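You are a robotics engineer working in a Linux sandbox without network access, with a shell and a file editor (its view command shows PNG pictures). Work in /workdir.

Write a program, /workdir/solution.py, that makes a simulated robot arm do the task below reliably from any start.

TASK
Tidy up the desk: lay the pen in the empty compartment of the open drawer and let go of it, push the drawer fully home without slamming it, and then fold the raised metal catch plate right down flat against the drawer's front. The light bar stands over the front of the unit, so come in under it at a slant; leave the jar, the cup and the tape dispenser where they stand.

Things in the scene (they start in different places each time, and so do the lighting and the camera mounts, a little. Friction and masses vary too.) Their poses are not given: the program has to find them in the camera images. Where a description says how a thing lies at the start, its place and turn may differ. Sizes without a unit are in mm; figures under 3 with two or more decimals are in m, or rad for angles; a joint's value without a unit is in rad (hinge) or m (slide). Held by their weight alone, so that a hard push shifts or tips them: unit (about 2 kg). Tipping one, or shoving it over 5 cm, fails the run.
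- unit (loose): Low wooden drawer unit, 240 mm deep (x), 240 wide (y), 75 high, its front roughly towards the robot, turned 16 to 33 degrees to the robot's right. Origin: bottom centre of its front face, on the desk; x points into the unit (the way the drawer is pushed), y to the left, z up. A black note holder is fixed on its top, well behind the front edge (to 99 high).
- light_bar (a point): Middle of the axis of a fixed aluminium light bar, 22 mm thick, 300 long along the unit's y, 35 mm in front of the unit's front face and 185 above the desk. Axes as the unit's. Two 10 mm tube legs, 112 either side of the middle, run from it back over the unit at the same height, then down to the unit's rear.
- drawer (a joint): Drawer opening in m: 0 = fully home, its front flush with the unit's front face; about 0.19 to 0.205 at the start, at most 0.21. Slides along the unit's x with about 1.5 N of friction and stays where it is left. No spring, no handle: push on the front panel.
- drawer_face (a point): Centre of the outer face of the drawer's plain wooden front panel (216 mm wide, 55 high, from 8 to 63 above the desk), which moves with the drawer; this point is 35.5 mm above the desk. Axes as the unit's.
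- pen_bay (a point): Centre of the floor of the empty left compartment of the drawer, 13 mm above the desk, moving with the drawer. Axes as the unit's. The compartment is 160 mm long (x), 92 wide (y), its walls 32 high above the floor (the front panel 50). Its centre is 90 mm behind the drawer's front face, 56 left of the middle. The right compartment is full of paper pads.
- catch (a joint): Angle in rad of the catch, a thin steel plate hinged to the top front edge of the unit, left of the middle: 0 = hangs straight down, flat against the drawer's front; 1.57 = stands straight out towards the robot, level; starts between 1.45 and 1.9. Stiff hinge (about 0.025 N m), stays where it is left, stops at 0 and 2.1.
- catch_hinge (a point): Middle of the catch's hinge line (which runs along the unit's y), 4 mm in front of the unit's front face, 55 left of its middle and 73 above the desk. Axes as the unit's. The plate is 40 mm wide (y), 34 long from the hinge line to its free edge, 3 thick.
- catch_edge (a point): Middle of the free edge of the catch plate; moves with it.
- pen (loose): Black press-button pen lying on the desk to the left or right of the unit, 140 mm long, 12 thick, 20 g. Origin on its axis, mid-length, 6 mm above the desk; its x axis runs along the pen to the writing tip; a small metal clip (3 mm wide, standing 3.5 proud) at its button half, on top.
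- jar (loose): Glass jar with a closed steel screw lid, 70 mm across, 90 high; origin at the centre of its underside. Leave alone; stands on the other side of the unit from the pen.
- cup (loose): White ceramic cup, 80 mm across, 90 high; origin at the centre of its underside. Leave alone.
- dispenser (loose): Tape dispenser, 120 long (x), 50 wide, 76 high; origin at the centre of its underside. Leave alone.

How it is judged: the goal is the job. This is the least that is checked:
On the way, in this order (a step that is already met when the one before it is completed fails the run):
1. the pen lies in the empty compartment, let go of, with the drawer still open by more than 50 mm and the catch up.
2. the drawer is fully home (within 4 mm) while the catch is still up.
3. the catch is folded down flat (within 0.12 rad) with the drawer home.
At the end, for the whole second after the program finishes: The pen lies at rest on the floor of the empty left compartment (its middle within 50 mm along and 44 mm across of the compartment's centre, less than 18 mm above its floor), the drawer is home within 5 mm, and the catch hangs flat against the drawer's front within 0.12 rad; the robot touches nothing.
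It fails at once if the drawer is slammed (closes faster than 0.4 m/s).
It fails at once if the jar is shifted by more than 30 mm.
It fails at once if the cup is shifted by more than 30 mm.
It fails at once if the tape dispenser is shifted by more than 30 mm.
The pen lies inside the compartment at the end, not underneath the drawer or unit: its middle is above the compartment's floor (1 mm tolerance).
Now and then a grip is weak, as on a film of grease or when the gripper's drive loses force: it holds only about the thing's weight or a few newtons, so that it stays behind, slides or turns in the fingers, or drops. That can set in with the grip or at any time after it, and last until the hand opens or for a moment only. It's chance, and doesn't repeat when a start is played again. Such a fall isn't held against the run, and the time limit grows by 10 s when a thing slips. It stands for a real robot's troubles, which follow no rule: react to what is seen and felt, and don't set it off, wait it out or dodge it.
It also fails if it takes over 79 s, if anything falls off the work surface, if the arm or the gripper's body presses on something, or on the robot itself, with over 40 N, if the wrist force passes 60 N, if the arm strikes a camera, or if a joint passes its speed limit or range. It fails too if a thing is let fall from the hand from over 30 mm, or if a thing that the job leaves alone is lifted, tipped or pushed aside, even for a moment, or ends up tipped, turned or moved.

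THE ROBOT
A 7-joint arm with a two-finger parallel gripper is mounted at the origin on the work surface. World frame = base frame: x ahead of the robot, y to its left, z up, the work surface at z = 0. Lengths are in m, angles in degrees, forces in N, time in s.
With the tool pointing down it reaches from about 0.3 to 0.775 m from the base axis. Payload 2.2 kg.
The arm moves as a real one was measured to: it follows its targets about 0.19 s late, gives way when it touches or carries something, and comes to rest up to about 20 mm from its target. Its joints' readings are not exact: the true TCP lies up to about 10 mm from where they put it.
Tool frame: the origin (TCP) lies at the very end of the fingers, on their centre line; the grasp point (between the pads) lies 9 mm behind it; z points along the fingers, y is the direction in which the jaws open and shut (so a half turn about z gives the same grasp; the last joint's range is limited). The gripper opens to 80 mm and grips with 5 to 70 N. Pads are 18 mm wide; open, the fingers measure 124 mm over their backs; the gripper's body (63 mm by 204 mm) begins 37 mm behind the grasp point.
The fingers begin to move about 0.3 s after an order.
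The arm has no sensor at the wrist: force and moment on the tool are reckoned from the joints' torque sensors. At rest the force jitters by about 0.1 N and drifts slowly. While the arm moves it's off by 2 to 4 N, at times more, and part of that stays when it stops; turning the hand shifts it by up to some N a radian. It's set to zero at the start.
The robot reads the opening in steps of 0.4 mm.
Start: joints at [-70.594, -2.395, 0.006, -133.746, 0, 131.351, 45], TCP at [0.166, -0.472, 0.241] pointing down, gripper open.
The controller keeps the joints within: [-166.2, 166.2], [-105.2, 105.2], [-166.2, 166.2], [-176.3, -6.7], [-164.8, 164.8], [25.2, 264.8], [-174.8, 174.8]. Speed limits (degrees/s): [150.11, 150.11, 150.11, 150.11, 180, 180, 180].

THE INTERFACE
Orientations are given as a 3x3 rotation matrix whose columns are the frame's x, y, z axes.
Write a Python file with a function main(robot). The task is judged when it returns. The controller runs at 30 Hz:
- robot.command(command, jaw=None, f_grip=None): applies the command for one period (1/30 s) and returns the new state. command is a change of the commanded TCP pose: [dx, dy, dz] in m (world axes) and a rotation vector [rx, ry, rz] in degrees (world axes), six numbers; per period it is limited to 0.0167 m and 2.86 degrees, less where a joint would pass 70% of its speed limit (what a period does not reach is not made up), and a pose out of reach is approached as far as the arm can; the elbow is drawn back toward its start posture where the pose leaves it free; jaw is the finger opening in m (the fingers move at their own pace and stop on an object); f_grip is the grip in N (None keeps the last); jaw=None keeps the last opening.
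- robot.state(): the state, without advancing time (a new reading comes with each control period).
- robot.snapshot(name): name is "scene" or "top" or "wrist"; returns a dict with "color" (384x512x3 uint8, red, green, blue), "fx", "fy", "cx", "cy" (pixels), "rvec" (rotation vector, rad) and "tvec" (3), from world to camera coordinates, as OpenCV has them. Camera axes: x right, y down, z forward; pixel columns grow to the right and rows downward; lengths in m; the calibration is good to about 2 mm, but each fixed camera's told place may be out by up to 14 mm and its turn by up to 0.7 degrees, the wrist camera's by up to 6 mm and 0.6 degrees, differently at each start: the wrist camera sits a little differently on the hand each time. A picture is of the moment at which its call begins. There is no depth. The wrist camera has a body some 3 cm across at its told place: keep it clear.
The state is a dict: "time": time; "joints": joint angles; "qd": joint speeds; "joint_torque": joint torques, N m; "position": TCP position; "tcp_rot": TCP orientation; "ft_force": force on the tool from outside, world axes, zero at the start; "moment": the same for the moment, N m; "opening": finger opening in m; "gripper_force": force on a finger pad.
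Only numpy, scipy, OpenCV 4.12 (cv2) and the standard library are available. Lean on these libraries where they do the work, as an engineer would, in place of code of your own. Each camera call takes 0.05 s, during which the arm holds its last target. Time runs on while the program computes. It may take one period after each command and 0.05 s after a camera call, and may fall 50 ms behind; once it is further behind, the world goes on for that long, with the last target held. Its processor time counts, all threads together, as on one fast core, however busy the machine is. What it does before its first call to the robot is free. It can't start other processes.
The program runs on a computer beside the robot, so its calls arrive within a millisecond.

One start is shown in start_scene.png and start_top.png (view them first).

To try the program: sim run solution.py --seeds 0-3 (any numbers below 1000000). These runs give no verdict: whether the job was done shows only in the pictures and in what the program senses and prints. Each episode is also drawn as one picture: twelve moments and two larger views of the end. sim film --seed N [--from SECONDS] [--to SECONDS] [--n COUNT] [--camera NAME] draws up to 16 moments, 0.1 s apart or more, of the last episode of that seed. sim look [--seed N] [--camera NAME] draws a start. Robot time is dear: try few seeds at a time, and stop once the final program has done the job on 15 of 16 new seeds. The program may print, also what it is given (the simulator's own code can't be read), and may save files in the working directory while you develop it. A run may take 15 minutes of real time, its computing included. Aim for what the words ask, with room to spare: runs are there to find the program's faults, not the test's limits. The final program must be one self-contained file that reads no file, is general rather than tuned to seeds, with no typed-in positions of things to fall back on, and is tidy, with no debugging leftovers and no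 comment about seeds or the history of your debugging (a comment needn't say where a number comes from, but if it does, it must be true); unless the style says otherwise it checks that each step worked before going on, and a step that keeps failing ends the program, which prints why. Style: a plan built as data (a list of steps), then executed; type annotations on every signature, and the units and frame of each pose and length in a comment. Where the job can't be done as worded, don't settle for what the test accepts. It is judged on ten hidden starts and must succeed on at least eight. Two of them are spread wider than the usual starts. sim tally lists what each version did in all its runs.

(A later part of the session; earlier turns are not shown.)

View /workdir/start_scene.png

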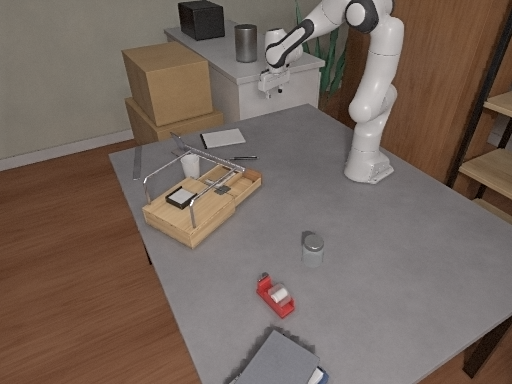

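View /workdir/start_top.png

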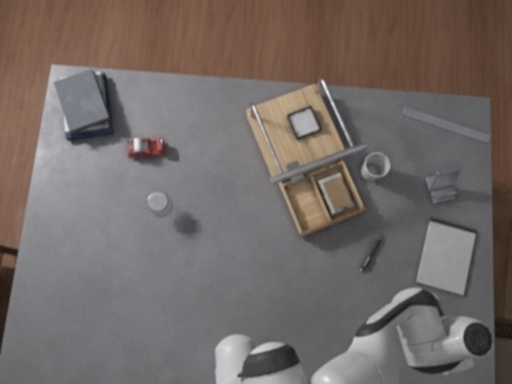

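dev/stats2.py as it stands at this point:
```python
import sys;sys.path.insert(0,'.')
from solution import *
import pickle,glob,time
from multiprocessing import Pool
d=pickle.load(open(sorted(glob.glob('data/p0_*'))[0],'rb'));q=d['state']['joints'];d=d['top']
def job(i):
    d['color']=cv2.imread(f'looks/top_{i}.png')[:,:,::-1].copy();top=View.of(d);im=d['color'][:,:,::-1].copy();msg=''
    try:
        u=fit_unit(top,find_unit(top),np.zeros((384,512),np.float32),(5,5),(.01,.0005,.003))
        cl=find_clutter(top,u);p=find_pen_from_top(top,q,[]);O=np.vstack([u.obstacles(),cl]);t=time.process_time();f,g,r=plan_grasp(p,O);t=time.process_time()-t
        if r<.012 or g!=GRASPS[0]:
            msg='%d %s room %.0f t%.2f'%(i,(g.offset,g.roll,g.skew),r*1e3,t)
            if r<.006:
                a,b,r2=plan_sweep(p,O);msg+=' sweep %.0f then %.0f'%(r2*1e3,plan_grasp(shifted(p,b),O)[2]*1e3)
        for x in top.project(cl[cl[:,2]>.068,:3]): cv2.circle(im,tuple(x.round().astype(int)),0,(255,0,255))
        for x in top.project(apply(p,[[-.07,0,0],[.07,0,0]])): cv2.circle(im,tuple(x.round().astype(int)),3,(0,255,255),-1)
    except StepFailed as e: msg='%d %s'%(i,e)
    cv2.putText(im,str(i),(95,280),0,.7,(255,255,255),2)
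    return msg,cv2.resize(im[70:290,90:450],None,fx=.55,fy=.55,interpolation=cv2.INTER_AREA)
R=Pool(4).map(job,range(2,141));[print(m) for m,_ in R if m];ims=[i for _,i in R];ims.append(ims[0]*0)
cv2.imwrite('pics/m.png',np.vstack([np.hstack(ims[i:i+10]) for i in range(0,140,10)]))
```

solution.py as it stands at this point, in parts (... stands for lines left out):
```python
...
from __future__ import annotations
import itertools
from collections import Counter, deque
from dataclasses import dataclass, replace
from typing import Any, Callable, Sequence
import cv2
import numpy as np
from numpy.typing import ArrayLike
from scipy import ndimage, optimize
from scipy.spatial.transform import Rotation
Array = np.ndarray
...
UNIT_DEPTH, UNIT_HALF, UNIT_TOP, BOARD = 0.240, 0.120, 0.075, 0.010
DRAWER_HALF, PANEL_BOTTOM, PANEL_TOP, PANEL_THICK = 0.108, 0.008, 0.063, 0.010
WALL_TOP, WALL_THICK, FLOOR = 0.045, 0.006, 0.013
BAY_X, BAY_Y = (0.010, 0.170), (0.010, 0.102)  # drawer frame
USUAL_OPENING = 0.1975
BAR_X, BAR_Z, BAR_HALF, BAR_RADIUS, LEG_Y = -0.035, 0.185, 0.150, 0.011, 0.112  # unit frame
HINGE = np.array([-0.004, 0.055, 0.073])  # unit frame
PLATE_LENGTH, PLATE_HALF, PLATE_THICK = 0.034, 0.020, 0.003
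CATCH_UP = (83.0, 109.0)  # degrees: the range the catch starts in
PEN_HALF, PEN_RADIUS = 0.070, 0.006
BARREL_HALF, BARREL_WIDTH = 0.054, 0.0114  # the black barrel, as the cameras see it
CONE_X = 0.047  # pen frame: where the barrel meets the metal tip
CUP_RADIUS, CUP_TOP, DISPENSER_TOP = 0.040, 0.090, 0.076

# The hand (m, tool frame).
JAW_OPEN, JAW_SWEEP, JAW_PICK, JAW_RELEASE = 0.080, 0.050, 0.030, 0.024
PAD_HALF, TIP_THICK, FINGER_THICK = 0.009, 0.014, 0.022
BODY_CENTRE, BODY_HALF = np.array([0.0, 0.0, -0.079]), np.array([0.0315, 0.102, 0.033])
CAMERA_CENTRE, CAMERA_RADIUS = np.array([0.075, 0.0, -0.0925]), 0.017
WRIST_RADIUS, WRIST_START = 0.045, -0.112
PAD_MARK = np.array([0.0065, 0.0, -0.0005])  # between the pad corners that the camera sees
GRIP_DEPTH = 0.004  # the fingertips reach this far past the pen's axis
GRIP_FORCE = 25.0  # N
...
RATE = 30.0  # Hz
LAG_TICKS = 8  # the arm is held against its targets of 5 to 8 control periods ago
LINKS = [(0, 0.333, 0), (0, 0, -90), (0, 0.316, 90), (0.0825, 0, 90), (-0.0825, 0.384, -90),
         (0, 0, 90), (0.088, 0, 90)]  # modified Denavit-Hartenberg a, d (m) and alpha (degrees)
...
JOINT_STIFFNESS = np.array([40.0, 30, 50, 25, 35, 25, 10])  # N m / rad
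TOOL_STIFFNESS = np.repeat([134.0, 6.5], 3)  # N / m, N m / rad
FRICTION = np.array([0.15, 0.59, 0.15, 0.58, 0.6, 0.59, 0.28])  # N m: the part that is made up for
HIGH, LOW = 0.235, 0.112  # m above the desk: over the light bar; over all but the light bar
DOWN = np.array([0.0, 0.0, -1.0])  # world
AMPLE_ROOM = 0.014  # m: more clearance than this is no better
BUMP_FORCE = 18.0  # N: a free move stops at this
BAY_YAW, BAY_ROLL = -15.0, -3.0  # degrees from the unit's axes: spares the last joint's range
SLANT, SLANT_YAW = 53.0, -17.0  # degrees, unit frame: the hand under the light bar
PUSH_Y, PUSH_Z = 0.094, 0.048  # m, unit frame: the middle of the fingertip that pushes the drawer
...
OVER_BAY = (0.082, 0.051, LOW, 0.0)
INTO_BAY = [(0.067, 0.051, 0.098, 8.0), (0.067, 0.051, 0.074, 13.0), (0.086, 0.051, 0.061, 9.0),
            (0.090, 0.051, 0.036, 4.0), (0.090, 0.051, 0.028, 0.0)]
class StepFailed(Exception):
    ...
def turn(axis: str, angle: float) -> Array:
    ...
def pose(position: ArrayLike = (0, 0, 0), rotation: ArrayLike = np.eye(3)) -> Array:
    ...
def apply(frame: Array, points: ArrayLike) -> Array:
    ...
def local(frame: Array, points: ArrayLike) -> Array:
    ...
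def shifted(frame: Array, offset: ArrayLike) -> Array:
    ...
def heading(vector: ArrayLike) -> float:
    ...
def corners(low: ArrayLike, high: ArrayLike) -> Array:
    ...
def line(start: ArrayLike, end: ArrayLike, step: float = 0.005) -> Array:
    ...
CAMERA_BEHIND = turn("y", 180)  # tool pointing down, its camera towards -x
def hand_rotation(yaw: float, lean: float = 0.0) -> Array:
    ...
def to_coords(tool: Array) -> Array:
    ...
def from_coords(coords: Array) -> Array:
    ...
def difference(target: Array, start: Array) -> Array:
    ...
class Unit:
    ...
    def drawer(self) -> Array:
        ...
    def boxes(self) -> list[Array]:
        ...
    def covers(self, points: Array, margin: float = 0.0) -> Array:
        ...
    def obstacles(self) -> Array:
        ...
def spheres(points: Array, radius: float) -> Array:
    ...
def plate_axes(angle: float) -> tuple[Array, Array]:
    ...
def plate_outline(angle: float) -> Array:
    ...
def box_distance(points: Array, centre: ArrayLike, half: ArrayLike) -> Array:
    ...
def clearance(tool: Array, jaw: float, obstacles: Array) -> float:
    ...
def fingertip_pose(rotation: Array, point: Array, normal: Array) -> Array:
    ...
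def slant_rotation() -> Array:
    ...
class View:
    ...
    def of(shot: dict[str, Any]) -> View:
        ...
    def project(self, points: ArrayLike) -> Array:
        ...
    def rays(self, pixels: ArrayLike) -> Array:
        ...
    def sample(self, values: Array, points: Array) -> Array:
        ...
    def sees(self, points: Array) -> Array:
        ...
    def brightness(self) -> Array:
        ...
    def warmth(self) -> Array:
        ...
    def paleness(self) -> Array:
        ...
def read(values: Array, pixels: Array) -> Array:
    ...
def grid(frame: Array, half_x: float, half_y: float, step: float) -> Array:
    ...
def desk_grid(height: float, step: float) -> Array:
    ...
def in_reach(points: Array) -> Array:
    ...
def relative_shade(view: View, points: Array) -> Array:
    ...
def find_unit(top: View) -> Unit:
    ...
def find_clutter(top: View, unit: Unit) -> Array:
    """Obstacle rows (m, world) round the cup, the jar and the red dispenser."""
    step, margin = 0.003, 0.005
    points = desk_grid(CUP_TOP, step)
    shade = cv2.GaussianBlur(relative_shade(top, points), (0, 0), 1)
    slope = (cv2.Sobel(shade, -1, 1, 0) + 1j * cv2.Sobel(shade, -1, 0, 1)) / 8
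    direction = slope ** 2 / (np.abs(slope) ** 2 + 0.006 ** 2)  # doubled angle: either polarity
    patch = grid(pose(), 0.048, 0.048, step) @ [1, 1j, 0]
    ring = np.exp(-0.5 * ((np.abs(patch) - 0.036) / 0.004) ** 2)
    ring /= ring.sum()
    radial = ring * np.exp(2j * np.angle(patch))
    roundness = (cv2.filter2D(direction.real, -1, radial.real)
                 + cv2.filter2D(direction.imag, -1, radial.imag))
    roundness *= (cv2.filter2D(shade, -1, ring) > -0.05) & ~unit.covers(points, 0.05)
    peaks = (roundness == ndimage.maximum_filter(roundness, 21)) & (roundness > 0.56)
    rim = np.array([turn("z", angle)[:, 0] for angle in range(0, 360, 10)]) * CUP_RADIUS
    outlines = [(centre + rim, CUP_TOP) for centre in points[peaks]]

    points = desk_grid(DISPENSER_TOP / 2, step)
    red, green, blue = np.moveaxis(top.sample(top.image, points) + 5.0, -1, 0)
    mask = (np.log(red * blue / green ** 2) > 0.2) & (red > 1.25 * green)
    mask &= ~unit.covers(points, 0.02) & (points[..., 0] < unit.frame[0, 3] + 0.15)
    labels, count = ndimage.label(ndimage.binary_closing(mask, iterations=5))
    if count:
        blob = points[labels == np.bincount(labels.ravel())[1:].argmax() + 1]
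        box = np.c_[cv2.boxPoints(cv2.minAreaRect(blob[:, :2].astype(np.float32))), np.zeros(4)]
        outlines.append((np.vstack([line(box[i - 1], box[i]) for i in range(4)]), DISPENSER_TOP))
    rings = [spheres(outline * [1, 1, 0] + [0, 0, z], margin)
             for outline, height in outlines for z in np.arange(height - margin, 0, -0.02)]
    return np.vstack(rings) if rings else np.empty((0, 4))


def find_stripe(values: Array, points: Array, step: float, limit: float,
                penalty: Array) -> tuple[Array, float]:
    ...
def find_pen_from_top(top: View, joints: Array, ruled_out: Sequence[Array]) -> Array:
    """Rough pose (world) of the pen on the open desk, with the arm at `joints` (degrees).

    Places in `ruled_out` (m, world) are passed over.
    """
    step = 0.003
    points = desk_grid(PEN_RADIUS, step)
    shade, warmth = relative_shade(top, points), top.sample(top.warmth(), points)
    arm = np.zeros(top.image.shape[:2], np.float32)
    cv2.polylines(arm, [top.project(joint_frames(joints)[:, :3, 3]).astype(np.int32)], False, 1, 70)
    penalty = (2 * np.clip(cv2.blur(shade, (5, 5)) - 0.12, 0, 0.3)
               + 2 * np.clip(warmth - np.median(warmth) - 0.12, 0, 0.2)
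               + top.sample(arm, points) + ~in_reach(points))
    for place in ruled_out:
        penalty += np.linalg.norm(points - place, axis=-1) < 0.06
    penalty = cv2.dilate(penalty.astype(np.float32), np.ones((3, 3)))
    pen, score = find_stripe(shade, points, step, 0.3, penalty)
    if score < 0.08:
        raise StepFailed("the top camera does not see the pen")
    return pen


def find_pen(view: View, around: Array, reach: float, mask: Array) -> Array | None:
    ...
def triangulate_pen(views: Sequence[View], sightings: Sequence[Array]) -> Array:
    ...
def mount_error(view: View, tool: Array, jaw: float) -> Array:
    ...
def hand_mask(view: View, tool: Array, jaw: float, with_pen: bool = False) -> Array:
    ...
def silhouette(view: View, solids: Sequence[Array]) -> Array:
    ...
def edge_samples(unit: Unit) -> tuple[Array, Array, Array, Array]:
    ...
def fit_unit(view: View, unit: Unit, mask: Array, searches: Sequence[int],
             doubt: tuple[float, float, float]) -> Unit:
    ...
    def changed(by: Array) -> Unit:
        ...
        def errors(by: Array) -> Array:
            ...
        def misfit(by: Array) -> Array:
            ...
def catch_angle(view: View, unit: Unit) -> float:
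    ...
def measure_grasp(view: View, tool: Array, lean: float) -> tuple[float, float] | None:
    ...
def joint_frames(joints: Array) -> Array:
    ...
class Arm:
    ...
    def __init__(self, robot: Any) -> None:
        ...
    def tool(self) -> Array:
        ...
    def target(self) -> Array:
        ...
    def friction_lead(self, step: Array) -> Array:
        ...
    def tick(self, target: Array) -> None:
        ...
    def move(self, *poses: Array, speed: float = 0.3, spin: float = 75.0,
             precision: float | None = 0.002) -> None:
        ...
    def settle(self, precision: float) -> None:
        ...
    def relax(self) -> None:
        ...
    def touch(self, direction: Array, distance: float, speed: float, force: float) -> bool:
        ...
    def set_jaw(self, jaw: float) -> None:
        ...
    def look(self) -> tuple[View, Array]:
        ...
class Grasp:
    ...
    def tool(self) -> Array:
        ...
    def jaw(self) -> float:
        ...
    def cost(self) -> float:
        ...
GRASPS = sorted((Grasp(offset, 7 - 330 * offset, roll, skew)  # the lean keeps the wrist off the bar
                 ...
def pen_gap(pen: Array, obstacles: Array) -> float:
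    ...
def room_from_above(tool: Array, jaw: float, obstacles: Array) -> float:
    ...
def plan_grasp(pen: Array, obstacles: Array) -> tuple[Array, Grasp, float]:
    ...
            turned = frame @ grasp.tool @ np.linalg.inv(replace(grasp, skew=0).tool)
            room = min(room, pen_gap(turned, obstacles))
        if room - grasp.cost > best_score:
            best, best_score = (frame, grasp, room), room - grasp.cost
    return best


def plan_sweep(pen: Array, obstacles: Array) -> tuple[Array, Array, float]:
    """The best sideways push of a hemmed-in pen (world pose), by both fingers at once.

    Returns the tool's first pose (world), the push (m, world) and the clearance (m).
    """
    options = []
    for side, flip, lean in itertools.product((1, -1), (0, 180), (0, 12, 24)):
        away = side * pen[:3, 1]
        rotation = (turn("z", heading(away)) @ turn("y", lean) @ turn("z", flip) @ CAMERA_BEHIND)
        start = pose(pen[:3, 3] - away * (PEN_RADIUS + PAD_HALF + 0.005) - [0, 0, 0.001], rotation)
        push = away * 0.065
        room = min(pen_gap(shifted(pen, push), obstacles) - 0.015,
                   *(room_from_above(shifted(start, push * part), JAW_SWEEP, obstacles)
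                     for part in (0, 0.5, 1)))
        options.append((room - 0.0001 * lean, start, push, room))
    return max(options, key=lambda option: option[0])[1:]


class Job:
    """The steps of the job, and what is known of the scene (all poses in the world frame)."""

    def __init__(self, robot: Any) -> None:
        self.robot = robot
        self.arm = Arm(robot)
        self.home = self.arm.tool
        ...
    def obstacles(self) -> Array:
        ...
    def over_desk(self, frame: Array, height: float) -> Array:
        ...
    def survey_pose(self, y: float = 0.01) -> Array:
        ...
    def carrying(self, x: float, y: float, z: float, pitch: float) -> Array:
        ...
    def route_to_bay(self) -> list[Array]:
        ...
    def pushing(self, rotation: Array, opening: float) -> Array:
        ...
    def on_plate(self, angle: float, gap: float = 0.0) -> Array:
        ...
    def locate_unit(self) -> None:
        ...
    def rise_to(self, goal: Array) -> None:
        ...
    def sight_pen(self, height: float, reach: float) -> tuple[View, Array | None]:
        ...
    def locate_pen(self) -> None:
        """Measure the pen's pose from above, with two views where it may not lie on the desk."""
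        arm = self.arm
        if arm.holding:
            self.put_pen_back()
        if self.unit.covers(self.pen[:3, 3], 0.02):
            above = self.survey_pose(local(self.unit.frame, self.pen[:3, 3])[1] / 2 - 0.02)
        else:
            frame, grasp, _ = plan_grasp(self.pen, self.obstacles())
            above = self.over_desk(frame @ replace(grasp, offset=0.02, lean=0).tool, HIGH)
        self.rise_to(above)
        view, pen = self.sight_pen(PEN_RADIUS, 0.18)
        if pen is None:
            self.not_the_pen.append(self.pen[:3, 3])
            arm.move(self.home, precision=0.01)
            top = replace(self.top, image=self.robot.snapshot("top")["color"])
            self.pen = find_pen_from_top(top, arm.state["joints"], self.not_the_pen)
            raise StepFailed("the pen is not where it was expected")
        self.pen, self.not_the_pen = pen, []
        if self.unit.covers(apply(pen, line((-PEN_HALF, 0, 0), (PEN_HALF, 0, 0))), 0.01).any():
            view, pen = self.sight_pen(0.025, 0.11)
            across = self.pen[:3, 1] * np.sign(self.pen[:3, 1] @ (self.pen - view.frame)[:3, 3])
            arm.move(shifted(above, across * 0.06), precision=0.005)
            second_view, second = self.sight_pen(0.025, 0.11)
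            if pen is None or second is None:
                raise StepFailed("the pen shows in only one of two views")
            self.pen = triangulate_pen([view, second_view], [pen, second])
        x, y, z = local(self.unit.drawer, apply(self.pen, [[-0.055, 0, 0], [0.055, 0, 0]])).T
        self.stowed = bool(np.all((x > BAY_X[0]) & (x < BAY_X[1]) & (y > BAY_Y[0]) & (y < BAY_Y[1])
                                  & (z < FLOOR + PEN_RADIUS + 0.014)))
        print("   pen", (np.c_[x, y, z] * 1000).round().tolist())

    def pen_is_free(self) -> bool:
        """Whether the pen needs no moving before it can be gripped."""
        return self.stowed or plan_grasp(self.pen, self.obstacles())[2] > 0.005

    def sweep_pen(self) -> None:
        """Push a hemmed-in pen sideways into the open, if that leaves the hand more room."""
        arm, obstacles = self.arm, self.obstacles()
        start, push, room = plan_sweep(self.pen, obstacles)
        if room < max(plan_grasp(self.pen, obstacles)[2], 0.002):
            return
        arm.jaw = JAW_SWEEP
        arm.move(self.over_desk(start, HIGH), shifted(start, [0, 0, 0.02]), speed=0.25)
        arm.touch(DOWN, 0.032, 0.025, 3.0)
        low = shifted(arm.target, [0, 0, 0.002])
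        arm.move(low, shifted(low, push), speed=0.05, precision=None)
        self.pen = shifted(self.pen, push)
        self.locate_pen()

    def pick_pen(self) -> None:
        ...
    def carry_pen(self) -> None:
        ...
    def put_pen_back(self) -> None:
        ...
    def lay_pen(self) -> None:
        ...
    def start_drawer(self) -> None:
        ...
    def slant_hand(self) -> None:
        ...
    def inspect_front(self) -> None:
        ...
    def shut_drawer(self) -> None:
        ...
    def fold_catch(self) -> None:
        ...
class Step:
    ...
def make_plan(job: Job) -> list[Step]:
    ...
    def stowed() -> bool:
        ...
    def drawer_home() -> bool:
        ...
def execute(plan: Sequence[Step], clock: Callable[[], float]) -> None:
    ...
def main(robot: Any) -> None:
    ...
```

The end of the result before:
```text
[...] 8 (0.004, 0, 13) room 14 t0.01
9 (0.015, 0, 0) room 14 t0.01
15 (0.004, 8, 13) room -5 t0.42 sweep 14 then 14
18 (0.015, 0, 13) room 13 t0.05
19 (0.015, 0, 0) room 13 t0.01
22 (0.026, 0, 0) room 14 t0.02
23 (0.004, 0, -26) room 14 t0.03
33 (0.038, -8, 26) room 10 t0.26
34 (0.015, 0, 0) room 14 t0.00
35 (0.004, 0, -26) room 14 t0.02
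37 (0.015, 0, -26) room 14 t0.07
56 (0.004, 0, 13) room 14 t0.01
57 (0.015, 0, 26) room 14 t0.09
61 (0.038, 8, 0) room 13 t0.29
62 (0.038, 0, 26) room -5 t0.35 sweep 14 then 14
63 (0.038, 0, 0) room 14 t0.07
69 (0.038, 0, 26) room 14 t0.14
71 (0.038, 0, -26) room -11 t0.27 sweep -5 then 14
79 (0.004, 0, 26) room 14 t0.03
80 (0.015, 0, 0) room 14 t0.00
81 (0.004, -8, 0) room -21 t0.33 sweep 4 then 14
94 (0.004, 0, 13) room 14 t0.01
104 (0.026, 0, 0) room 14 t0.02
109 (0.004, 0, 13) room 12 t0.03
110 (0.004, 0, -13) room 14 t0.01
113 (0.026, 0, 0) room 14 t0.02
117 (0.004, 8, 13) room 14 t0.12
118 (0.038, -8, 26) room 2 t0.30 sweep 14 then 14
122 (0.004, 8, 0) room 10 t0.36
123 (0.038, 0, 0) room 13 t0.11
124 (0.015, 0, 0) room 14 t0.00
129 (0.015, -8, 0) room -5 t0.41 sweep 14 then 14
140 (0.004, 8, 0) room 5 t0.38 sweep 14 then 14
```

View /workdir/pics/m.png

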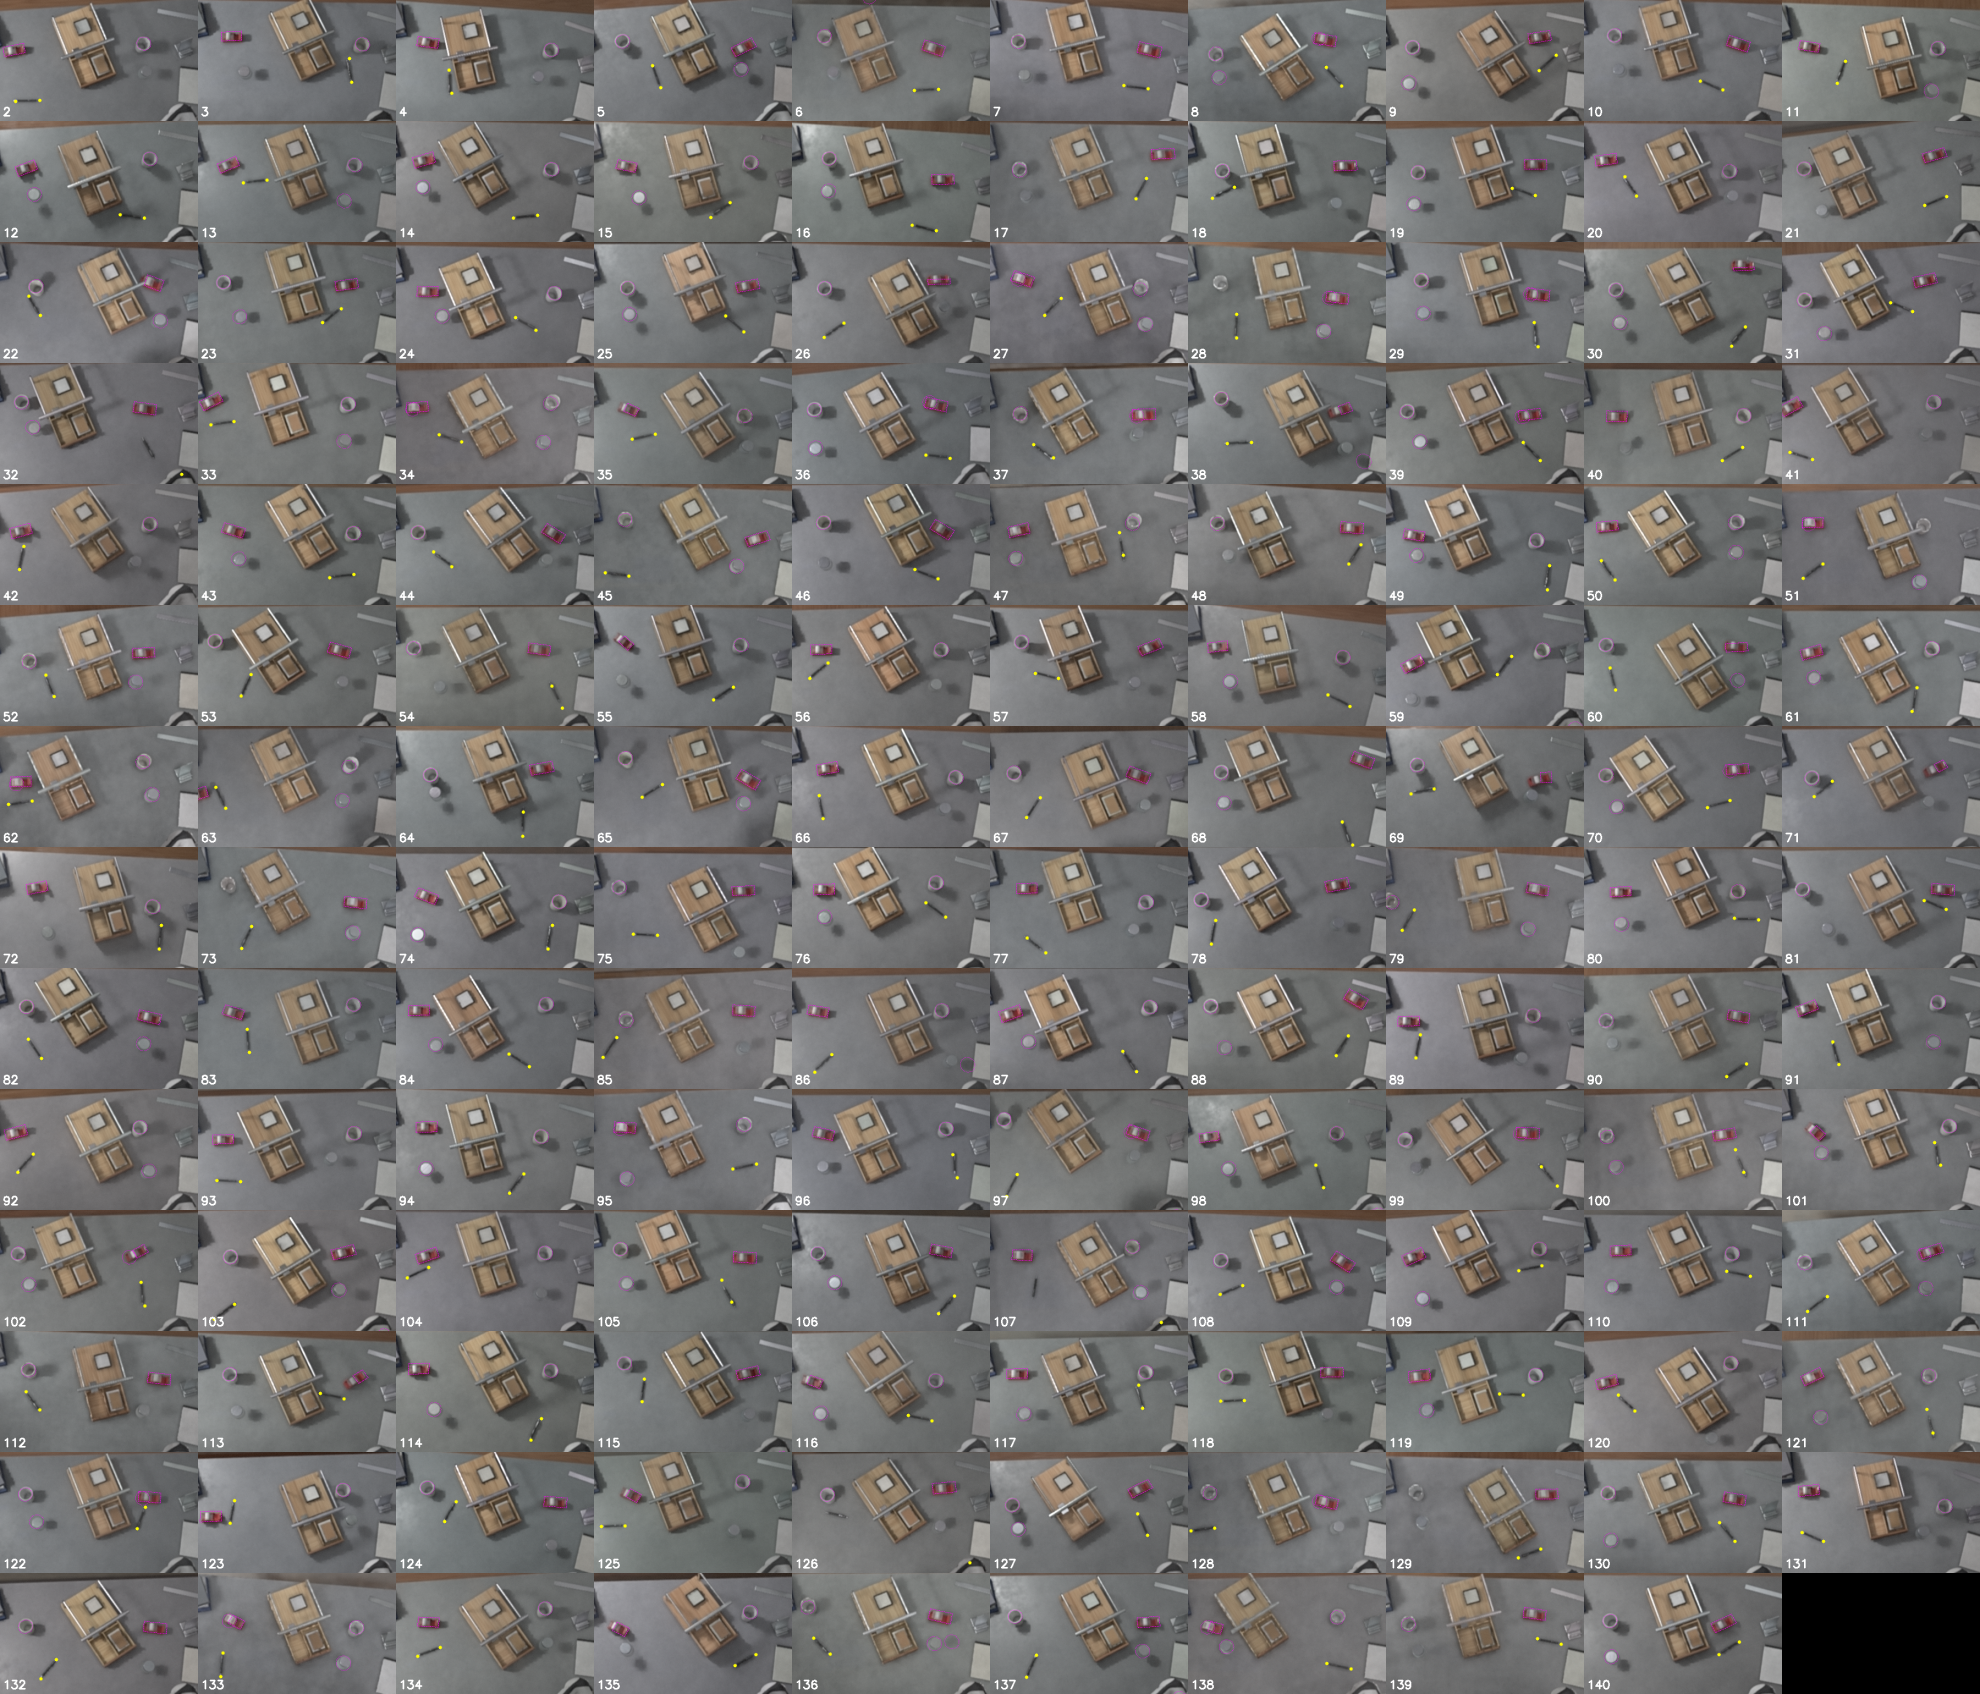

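```bash
cd /workdir; python3 - <<'E'
s=open('solution.py').read()
def rep(a,b):
    global s
    assert s.count(a)==1,(s.count(a),a)
    s=s.replace(a,b)
rep('''    roundness *= (cv2.filter2D(shade, -1, ring) > -0.05) & ~unit.covers(points, 0.05)
    peaks = (roundness == ndimage.maximum_filter(roundness, 21)) & (roundness > 0.56)
''','''    roundness += 1.5 * np.minimum(cv2.filter2D(shade, -1, ring), 0.15)  # a rim, not a shadow
    roundness *= ~unit.covers(points, 0.045)
    peaks = (roundness == ndimage.maximum_filter(roundness, 21)) & (roundness > 0.6)
''')
rep("False, 1, 70)","False, 1, 80)")
a=s.index("def plan_sweep");b=s.index("class Job:")
s=s[:a]+'''def plan_sweep(pen: Array, obstacles: Array) -> tuple[Array, float, Array, float]:
    """The best sideways push of a hemmed-in pen (world pose), by both fingers at once.

    Returns the tool's first pose (world), the opening (m), the push (m, world) and the
    clearance (m). The hand may lean away from what hems the pen in, its camera uppermost.
    """
    options = []
    for side, jaw, (flip, lean) in itertools.product(
            (1, -1), (0.05, 0.074), ((180, 0), (180, 10), (0, 0), (0, 12), (0, 24), (0, 36))):
        away = side * pen[:3, 1]
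        rotation = turn("z", heading(away)) @ turn("y", lean) @ turn("z", flip) @ CAMERA_BEHIND
        behind = (PEN_RADIUS * np.tan(np.radians(45 + lean / 2))
                  + PAD_HALF * np.cos(np.radians(lean)) + 0.005)
        tip_height = PAD_HALF * np.sin(np.radians(lean)) - PEN_RADIUS
        start, push = pose(pen[:3, 3] - away * behind + [0, 0, tip_height], rotation), away * 0.07
        room = min(pen_gap(shifted(pen, push), obstacles) - 0.015,
                   *(room_from_above(shifted(start, push * part), jaw, obstacles)
                     for part in (0, 0.5, 1)))
        options.append((room - 0.00015 * lean - 0.02 * jaw, start, jaw, push, room))
    return max(options, key=lambda option: option[0])[1:]


'''+s[b:]
rep("start, push, room = plan_sweep","start, jaw, push, room = plan_sweep")
rep("arm.jaw = JAW_SWEEP","arm.jaw = jaw")
rep("JAW_OPEN, JAW_SWEEP, JAW_PICK, JAW_RELEASE = 0.080, 0.050, 0.030, 0.024","JAW_OPEN, JAW_PICK, JAW_RELEASE = 0.080, 0.030, 0.024")
rep("shifted(start, [0, 0, 0.02]), speed=0.25)\n        arm.touch(DOWN, 0.032, 0.025, 3.0)","shifted(start, [0, 0, 0.05]), spin=50,\n                 precision=0.004)\n        arm.move(shifted(start, [0, 0, 0.014]), speed=0.1)\n        arm.touch(DOWN, 0.028, 0.02, 3.0)")
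# locate pen
a=s.index("        self.pen, self.not_the_pen = pen, []");b=s.index("    def pen_is_free")
s=s[:a]+'''        if self.not_the_pen is not None:  # the top camera is as far out for the things near by
            self.clutter[:, :3] += pen[:3, 1] * (pen[:3, 1] @ (pen - self.pen)[:3, 3])
        self.pen, self.not_the_pen = pen, None
        if not self.unit.covers(apply(pen, line((-PEN_HALF, 0, 0), (PEN_HALF, 0, 0)))).any():
            return
        self.pen = pen = self.refit_and_sight()
        x, y, _ = local(self.unit.drawer, apply(pen, [[-0.062, 0, 0], [0.062, 0, 0]])).T
        print("   pen", (np.c_[x, y] * 1000).round().tolist())
        self.stowed = bool(np.all((x > BAY_X[0]) & (x < BAY_X[1]) & (y > BAY_Y[0]) & (y < BAY_Y[1])))

'''+s[b:]
open('solution.py','w').write(s)
E
sed -i 's/a,b,r2=plan_sweep/a,jw,b,r2=plan_sweep/; s/range(2,141))/range(2,141))/' dev/stats2.py; sed -i "s/msg+=' sweep/msg+=' lean %.0f'%np.degrees(np.arccos(-a[2,2]))+' sweep/" dev/stats2.py
OMP_NUM_THREADS=1 python3 dev/stats2.py | grep -E "sweep|not|only"; python3 -c "
import cv2;im=cv2.imread('pics/m.png');cv2.imwrite('pics/m.png',im[121*2:121*13])"
```

View /workdir/pics/m.png

```text
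15 (0.004, 8, 13) room -5 t0.38 lean 24 sweep 12 then 14
62 (0.038, 0, 26) room -7 t0.33 lean 36 sweep 14 then 14
71 (0.038, 0, -26) room -15 t0.25 lean 36 sweep 1 then 14
81 (0.004, -8, 0) room -21 t0.30 lean 24 sweep 2 then 14
118 (0.038, -8, 26) room 5 t0.20 lean 0 sweep 14 then 14
126 (0.038, 0, 26) room -9 t0.34 lean 36 sweep 2 then 14
129 (0.015, -8, 0) room -5 t0.45 lean 12 sweep 14 then 14
140 (0.004, 8, 0) room 5 t0.23 lean 12 sweep 14 then 14
```

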